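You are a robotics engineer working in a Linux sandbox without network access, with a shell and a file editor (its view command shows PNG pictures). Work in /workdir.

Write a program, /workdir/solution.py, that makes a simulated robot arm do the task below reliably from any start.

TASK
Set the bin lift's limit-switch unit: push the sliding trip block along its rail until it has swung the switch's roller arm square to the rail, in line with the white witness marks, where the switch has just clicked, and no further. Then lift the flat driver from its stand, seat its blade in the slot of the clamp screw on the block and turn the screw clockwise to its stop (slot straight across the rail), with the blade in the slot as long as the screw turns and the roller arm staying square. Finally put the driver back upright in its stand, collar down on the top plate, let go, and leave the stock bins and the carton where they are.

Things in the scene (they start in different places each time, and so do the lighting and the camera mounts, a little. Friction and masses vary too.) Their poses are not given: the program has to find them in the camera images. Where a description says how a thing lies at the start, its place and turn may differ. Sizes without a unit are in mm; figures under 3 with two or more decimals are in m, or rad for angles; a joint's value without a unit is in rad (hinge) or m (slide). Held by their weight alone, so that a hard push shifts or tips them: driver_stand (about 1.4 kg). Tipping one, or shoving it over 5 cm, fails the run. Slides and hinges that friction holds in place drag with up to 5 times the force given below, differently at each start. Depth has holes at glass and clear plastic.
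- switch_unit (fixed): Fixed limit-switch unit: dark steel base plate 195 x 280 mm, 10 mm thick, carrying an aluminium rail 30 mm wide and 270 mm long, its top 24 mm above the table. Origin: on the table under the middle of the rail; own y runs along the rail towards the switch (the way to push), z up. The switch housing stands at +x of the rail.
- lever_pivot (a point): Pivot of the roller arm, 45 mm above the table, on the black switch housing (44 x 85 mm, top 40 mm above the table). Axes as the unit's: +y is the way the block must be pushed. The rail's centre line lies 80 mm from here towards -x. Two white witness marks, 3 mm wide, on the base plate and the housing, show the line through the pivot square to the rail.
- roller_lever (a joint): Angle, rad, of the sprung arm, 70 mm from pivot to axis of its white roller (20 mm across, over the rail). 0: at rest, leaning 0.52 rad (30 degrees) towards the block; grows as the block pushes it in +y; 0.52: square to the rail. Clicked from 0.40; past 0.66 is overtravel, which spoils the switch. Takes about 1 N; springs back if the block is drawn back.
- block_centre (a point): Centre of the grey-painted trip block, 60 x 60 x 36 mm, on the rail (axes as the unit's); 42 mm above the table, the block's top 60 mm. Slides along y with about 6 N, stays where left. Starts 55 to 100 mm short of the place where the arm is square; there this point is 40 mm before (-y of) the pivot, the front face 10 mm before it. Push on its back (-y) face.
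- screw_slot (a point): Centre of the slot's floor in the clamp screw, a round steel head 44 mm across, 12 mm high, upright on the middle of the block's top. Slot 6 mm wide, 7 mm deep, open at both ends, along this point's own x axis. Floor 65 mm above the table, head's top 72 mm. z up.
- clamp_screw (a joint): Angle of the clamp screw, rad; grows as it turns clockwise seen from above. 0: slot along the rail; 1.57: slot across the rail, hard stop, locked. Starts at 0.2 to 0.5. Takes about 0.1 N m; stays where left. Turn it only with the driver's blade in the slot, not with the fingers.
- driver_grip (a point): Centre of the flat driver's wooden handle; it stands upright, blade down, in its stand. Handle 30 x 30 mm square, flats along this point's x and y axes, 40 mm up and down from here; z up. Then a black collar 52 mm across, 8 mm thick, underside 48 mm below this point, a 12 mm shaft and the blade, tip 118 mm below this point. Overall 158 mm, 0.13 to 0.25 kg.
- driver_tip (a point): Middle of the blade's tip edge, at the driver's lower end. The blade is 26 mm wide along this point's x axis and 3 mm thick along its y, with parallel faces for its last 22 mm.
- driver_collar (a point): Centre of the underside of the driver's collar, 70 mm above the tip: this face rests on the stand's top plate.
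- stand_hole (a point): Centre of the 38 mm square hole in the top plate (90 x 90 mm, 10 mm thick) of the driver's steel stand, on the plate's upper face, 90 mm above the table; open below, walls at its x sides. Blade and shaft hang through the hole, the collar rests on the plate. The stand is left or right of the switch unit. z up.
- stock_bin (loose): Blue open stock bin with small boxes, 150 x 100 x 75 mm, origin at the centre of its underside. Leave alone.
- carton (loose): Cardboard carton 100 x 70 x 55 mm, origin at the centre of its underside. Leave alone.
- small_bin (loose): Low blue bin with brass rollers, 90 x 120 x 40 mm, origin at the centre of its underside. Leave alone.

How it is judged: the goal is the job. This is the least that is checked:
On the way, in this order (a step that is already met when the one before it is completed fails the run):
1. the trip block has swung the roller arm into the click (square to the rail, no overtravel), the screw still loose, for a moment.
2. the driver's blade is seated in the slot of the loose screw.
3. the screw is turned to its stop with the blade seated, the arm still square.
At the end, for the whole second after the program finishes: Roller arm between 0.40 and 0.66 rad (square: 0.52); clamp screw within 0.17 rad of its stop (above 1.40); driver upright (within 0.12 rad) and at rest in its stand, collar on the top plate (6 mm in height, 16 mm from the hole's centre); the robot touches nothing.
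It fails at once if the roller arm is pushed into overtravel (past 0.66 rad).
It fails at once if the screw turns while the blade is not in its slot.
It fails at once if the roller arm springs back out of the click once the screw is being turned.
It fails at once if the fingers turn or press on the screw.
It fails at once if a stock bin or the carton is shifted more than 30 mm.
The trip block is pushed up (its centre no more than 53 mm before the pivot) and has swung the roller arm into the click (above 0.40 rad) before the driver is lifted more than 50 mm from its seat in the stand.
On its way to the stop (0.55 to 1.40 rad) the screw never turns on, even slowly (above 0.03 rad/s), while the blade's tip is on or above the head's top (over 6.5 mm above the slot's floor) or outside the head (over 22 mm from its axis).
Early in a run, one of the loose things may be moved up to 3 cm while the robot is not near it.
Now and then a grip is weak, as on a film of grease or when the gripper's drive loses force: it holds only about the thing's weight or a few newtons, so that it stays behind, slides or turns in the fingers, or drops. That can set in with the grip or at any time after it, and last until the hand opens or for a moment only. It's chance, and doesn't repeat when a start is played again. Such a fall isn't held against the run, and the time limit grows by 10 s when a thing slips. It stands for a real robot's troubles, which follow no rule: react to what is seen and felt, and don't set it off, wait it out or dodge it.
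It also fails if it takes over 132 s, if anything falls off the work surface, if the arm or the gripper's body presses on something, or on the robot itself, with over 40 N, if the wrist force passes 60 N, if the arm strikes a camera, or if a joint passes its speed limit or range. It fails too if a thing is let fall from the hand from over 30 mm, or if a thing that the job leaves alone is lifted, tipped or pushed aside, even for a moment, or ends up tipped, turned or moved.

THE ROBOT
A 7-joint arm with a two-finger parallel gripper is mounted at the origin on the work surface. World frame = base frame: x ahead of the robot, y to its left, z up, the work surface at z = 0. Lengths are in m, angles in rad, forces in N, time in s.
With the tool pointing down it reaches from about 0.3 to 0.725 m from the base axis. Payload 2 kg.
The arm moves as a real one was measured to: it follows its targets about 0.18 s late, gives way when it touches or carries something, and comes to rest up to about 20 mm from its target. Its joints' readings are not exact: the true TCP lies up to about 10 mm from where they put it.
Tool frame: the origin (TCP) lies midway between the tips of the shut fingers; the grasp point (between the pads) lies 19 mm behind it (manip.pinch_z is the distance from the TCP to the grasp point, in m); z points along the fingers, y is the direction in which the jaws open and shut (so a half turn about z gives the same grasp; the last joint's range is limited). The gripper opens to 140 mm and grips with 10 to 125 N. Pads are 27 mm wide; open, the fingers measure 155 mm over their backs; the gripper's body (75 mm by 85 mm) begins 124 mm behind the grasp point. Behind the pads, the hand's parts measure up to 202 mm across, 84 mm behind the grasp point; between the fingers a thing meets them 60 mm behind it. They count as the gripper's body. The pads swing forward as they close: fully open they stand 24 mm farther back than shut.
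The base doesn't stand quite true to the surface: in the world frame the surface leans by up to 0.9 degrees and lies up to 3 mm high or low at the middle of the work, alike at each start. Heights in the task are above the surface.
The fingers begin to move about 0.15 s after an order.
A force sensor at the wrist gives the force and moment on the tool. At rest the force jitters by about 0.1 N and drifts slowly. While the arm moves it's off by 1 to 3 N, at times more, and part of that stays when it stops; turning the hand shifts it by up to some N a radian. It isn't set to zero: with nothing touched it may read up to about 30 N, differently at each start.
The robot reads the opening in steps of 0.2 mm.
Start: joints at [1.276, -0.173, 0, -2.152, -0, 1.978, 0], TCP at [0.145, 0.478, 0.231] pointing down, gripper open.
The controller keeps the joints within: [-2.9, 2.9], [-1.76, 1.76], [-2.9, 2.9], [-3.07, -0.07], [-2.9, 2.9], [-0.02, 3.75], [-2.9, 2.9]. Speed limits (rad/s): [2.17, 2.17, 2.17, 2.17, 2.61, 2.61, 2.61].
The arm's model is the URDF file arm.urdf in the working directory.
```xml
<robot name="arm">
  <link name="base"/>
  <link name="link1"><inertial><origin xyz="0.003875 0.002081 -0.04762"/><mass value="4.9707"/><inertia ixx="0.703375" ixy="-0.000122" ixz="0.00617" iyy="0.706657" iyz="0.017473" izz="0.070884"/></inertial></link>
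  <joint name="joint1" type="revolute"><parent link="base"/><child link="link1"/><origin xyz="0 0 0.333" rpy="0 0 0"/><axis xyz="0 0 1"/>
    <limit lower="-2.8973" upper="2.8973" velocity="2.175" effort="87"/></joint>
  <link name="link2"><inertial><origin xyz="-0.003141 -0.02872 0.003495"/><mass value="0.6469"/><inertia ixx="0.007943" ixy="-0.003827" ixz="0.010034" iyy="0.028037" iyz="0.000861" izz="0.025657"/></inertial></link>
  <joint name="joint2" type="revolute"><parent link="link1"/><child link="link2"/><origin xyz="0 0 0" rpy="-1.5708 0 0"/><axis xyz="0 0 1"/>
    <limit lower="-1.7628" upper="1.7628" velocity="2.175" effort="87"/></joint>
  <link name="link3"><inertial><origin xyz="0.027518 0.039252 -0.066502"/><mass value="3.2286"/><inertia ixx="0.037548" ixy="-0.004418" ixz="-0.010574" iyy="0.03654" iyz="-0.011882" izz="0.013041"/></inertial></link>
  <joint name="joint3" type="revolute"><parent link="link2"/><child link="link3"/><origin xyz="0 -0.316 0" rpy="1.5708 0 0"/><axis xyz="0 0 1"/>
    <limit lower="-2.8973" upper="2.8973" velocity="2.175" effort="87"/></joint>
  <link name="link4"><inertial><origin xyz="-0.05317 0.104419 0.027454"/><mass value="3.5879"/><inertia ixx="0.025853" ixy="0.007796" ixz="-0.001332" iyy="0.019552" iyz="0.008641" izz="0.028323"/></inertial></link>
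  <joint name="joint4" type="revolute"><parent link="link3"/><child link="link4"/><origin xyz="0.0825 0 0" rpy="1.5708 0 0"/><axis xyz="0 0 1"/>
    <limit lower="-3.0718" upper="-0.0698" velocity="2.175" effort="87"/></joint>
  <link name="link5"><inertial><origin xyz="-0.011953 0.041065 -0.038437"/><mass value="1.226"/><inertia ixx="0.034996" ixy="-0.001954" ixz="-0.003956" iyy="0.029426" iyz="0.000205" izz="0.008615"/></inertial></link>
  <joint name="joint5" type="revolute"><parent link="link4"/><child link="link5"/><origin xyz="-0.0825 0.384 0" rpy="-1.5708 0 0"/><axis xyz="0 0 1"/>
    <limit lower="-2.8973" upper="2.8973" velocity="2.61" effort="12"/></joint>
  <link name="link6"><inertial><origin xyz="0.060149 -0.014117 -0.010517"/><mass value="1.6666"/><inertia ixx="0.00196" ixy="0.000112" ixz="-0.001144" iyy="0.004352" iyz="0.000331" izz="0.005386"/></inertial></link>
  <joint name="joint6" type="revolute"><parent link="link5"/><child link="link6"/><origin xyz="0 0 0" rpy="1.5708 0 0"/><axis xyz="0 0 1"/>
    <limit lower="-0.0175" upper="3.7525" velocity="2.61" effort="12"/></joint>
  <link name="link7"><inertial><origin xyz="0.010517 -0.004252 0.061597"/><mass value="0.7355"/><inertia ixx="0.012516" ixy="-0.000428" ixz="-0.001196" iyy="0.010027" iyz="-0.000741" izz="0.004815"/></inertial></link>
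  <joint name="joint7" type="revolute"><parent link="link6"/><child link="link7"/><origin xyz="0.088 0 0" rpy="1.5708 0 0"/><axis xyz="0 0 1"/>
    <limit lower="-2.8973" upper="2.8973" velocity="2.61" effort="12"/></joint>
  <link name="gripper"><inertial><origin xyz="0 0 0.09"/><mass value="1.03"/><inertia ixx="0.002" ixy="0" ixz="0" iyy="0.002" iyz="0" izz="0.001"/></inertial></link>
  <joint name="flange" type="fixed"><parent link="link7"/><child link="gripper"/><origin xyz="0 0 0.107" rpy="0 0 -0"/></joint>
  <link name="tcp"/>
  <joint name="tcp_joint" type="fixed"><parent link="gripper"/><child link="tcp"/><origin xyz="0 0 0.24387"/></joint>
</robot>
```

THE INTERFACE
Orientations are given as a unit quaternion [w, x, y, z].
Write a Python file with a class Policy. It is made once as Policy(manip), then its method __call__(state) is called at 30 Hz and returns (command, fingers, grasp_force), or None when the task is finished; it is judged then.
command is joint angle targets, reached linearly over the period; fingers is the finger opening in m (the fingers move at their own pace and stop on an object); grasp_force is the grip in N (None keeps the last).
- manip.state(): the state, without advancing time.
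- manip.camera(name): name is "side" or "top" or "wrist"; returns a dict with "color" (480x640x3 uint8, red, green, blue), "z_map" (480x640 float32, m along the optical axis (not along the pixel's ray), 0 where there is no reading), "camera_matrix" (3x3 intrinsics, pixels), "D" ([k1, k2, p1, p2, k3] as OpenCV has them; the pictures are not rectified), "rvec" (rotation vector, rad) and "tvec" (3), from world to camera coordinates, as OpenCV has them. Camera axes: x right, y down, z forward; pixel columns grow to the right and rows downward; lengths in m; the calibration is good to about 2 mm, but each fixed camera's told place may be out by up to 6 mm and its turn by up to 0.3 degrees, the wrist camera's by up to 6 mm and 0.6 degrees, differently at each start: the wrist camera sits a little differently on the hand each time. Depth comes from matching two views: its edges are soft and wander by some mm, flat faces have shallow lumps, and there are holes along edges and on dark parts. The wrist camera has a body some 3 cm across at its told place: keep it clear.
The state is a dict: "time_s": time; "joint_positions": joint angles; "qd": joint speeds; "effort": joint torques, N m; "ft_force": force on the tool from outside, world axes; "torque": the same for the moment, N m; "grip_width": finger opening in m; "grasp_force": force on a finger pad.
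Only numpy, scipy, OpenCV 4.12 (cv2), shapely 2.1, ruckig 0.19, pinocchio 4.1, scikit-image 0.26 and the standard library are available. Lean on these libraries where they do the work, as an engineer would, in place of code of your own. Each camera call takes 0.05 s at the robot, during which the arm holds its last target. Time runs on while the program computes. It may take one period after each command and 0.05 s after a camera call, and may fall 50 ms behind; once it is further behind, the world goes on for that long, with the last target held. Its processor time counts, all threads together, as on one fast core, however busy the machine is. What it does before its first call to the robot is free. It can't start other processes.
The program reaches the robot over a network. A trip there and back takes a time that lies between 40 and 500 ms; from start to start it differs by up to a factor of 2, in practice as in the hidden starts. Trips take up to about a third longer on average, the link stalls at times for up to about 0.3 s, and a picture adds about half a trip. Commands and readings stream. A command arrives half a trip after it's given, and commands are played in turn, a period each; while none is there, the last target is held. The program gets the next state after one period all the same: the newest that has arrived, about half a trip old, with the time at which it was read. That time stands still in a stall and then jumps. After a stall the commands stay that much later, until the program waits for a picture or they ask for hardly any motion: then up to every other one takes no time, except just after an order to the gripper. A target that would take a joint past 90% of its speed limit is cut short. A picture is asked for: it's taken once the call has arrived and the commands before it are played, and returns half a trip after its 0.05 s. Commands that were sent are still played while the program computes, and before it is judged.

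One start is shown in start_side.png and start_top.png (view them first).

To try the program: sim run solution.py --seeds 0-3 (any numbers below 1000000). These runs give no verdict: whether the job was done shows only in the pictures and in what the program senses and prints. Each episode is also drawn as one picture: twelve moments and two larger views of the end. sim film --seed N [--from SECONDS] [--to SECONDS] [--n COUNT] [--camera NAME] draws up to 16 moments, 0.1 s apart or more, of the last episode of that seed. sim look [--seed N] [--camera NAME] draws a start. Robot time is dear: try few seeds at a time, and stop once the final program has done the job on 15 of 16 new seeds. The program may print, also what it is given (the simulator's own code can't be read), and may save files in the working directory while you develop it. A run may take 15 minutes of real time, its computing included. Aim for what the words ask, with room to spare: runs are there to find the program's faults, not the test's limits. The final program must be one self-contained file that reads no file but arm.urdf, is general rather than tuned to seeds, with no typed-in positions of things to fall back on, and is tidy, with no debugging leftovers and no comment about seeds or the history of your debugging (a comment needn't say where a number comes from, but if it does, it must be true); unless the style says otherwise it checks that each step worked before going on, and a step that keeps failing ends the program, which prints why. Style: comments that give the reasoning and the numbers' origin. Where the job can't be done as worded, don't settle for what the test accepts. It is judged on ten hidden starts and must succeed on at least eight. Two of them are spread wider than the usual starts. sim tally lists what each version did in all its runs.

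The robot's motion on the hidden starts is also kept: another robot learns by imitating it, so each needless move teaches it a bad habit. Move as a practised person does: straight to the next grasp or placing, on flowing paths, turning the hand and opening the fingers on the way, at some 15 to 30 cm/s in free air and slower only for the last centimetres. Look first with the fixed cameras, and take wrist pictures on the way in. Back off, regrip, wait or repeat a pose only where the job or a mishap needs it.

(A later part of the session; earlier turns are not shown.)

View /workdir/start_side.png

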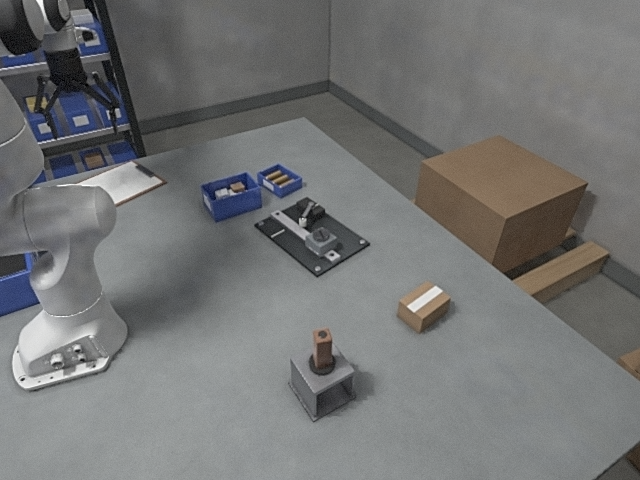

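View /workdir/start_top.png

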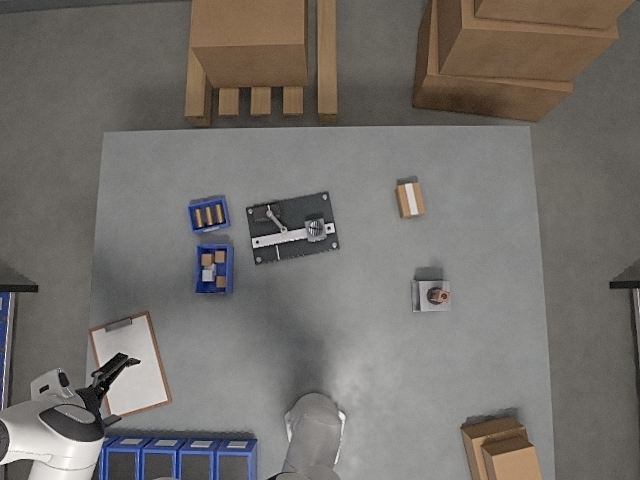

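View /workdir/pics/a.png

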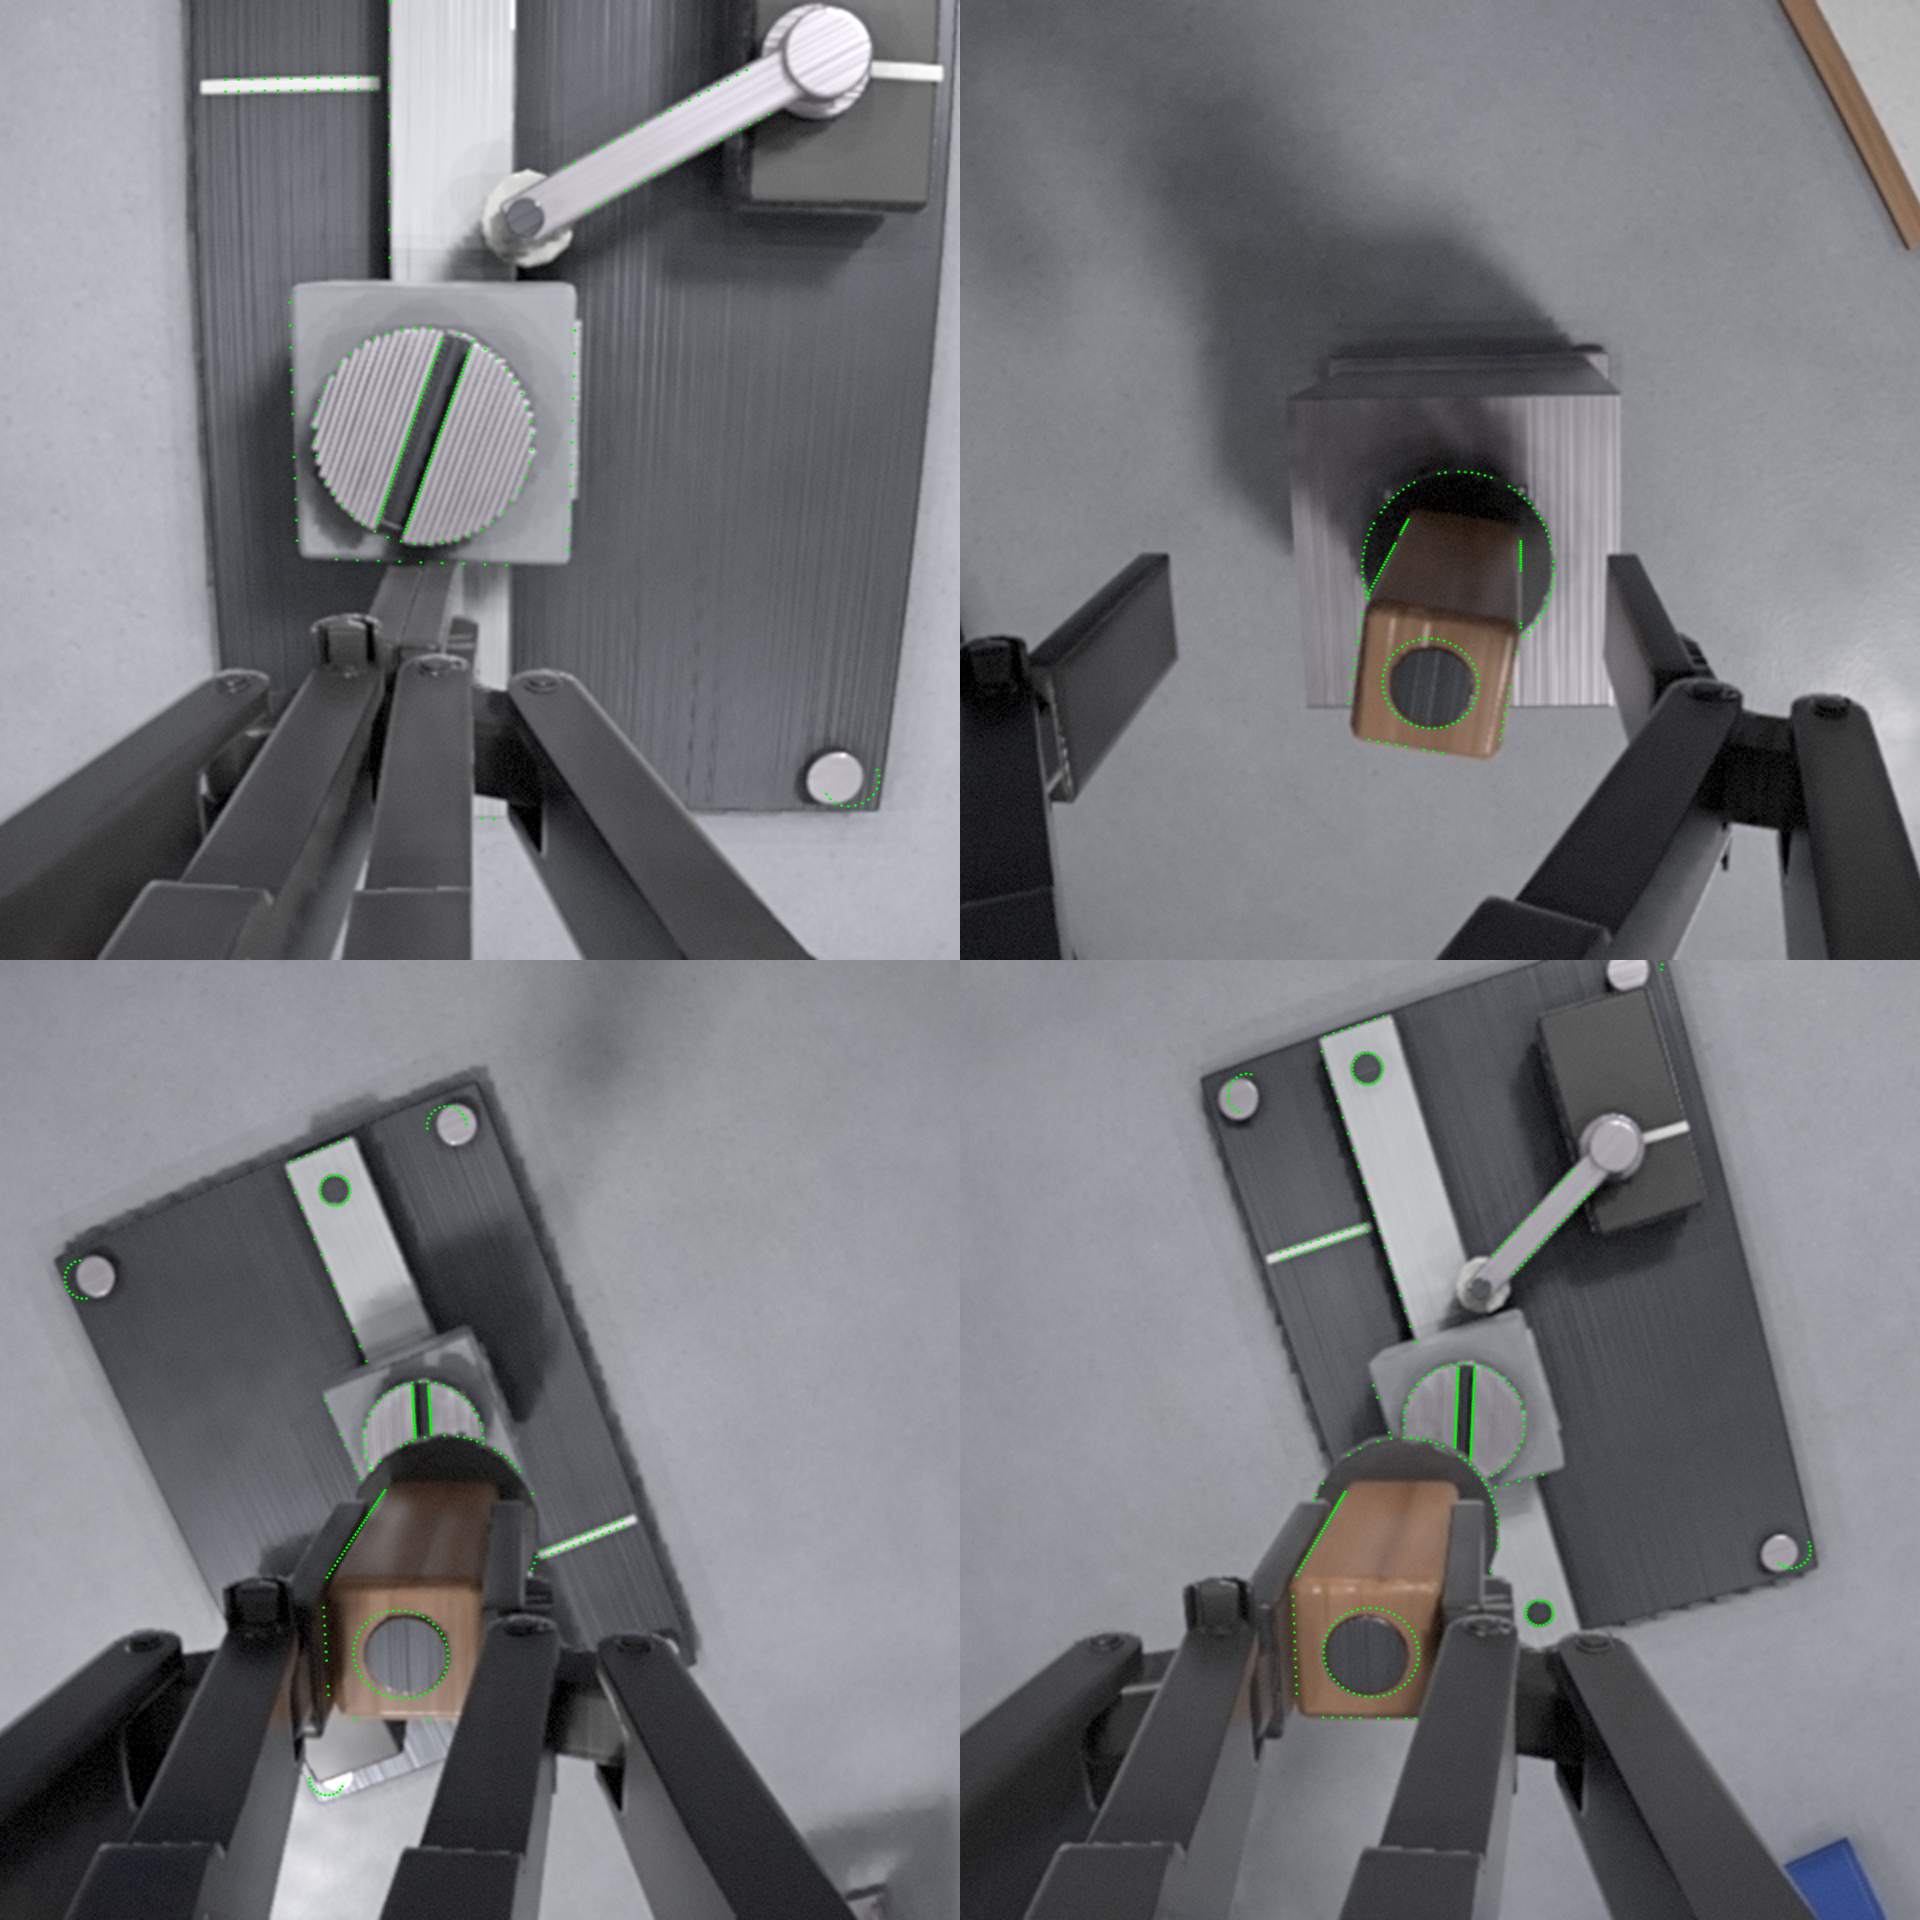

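```bash
cd /workdir; sed -i 's/for z in range(30, 66, 5)/for z in range(-60, -24, 5)/; s/circle((0, 0, 40.5), 9,/circle((0, 0, 40.5), 8,/; s/steel cap 18 mm/steel cap 16 mm/' dev/p2_vision.py
cat > dev/t2.py <<'E'
import pickle,time
exec(open('dev/p1_head.py').read()+open('dev/p2_vision.py').read())
import sys; sys.path.insert(0,'dev'); from base import fk
np.set_printoptions(suppress=True,precision=2,linewidth=180)
log,p=pickle.load(open('data/ex1_243.pkl','rb'))
def circ(v,T,c,r,ch,chan=GREY):
    o=circle((0,0,0),r,ch,chan,48)
    x,m=v.align([([o],lambda a:T@frame(np.array([a[0],a[1],c[2]])*MM)@np.diag([a[2]/r]*3+[1]))],[c[0],c[1],r],np.array([5,5,3.]),(7,4,2,2))
    if m>.7: print('   ',c,x,round(m,2))
for n in(1,2,9,10,11,12):
    c=p['wrist%d'%n]; v=View('wrist',c); H=fk(c['state']['joint_positions']); C=v.levelling(H[:3,3]); v.pose=C@v.pose; H=C@H; print(n)
    u=measure_unit(v,frame((.425,.013,0)))
    for x in(-51,112):
        for y in(-126,126): circ(v,u.pose,(x,y,14.5),8,-1)
    for y in(-118,118): circ(v,u.pose,(0,y,24.5),6,1)
    if n>6:
        D=held_driver(v,H); circ(v,D,(0,0,40.5),8,1,WOOD); T=frame(turn=np.pi*X)@inverse(H)@D; print('tip',transform(T,TIP*Z)*1e3,'cap',transform(T,.04*Z)*1e3,np.degrees(pin.log3(T[:3,:3])))
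        P=v.points(D)*1e3; r=length(P[:,:2],axis=1); print('   cap z',np.median(P[(r<6)&(P[:,2]>30),2]),np.median(P[(r>10)&(r<12)&(P[:,2]>30),2]))
I=[]
for n in(7,10,11,12):
    v=View('wrist',p['wrist%d'%n]); I.append(np.vstack([cv2.resize(np.clip(c[220:400,180:340]*g+o,0,255).astype(np.uint8),None,fx=3,fy=3,interpolation=cv2.INTER_CUBIC) for c,g,o in zip(v.channels,(1.8,2.5),(0,40))]))
cv2.imwrite('pics/a.png',np.hstack(I))
E
python3 dev/t2.py
```

View /workdir/pics/a.png

```text
1
    (-51, -126, 14.5) [ -54.93 -125.18    8.01] 1.0
    (112, -126, 14.5) [ 108.21 -125.11    8.25] 1.0
    (0, -118, 24.5) [  -0.1  -118.36    5.7 ] 1.0
2
    (-51, -126, 14.5) [ -54.92 -125.03    8.01] 1.0
    (112, -126, 14.5) [ 108.32 -124.65    8.26] 1.0
    (0, -118, 24.5) [   0.01 -118.07    5.88] 1.0
9
    (-51, -126, 14.5) [ -54.88 -125.08    7.93] 1.0
    (-51, 126, 14.5) [-54.81 125.23   8.21] 1.0
    (112, -126, 14.5) [ 108.33 -124.91    8.28] 1.0
    (112, 126, 14.5) [108.59 126.68   6.99] 1.0
    (0, -118, 24.5) [   0.08 -118.26    5.69] 1.0
    (0, 118, 24.5) [  0.05 117.97   5.76] 1.0
    (0, 0, 40.5) [ 0.05 -0.01  8.03] 1.0
tip [   8.82   -0.24 -100.95] cap [ 2.1  0.1 56.9] [-0.13 -2.44  0.05]
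   cap z 40.7776716282924 40.15059868237267
10
    (-51, -126, 14.5) [ -54.87 -125.09    7.96] 1.0
    (112, -126, 14.5) [ 108.34 -124.95    8.3 ] 1.0
    (0, -118, 24.5) [   0.06 -118.28    5.76] 1.0
    (0, 0, 40.5) [-0.01 -0.01  8.02] 1.0
tip [   8.74    0.23 -100.96] cap [ 2.15  0.11 56.9 ] [ 0.04 -2.39 -0.02]
   cap z 40.81479436139357 40.206611113083575
11
    (-51, -126, 14.5) [ -54.84 -125.06    8.02] 1.0
    (-51, 126, 14.5) [-54.6  125.3    8.14] 1.0
    (112, 126, 14.5) [108.64 125.39   7.65] 0.94
    (0, -118, 24.5) [   0.09 -118.32    5.8 ] 1.0
    (0, 118, 24.5) [  0.21 118.11   5.88] 1.0
    (0, 0, 40.5) [-0.06 -0.    8.07] 1.0
tip [   8.26    0.07 -101.17] cap [ 2.21  0.03 56.72] [ 0.02 -2.19 -0.12]
   cap z 40.99458075349105 40.391656185914336
12
    (-51, 126, 14.5) [-54.97 125.27   8.1 ] 1.0
    (112, -126, 14.5) [ 108.14 -125.09    8.11] 1.0
    (112, 126, 14.5) [108.16 125.52   7.94] 1.0
    (0, -118, 24.5) [  -0.14 -118.24    5.79] 1.0
    (0, 118, 24.5) [ -0.17 118.18   5.94] 1.0
    (0, 0, 40.5) [ 0.02 -0.06  7.96] 1.0
tip [   9.88   -0.39 -100.98] cap [ 2.2   0.05 56.84] [-0.06 -2.79 -3.89]
   cap z 40.960129265325094 40.39736294468674
```

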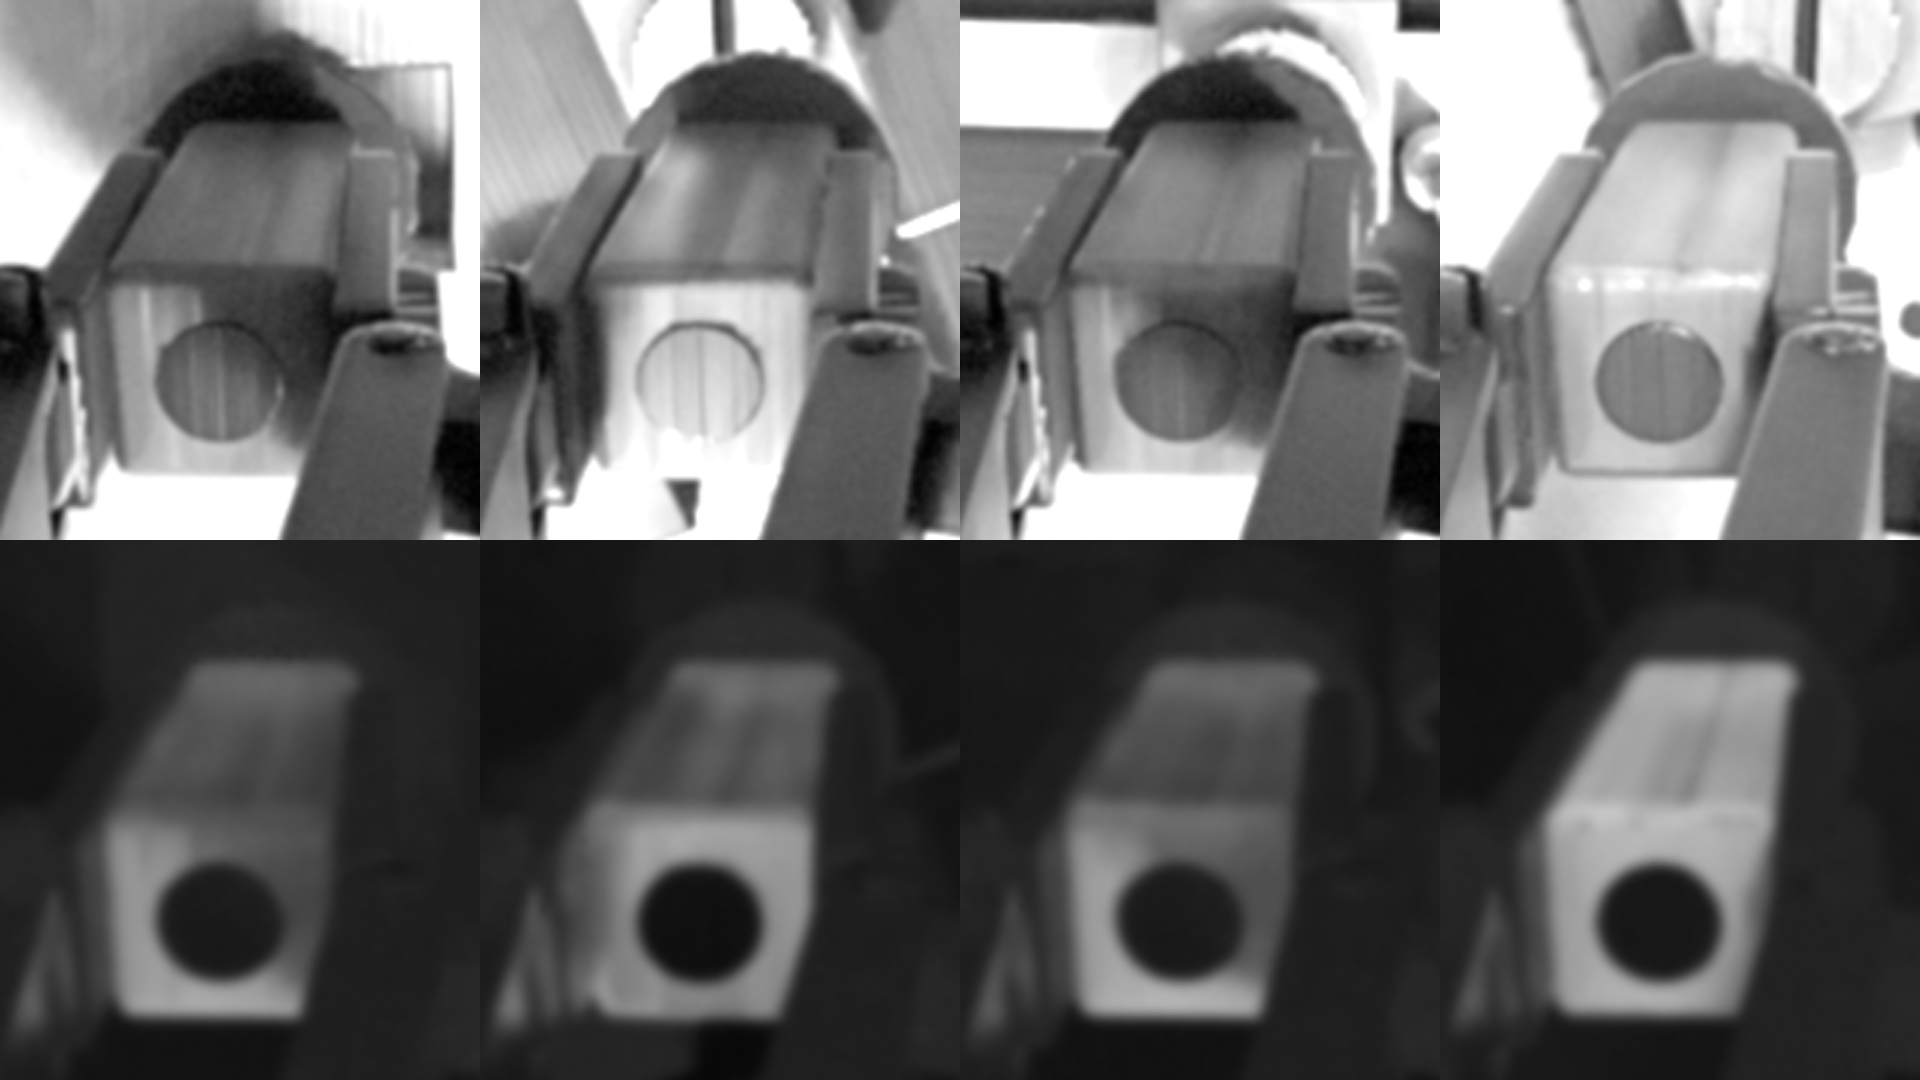

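```bash
cd /workdir; cat > dev/t3.py <<'E'
import pickle,time
exec(open('dev/p1_head.py').read()+open('dev/p2_vision.py').read())
import sys; sys.path.insert(0,'dev'); from base import fk
log,p=pickle.load(open('data/ex1_243.pkl','rb')); I=[]
for n in(7,8,9,10,11,12):
    c=p['wrist%d'%n]; v=View('wrist',c); H=fk(c['state']['joint_positions'])
    D=H@frame(turn=np.pi*X)@frame((2.18e-3,.07e-3,56.9e-3),np.radians([-.3,-2.4,0]))@frame(-.04*Z)
    a,r=np.meshgrid(np.radians(np.linspace(90,300,1680)),np.linspace(30,22,200))
    W=transform(D,np.dstack([r*np.cos(a),r*np.sin(a),0*a-48]).reshape(-1,3)*MM)
    im=cv2.remap(c['color'][...,::-1],v.project(W).reshape(*a.shape,2).astype(np.float32),None,cv2.INTER_CUBIC); im=cv2.convertScaleAbs(im,alpha=1.5); im[100,::5]=(0,255,0); im[::5,::120]=(0,255,0); I.append(im)
cv2.imwrite('pics/a.png',np.vstack(I))
E
python3 dev/t3.py
```

View /workdir/pics/a.png

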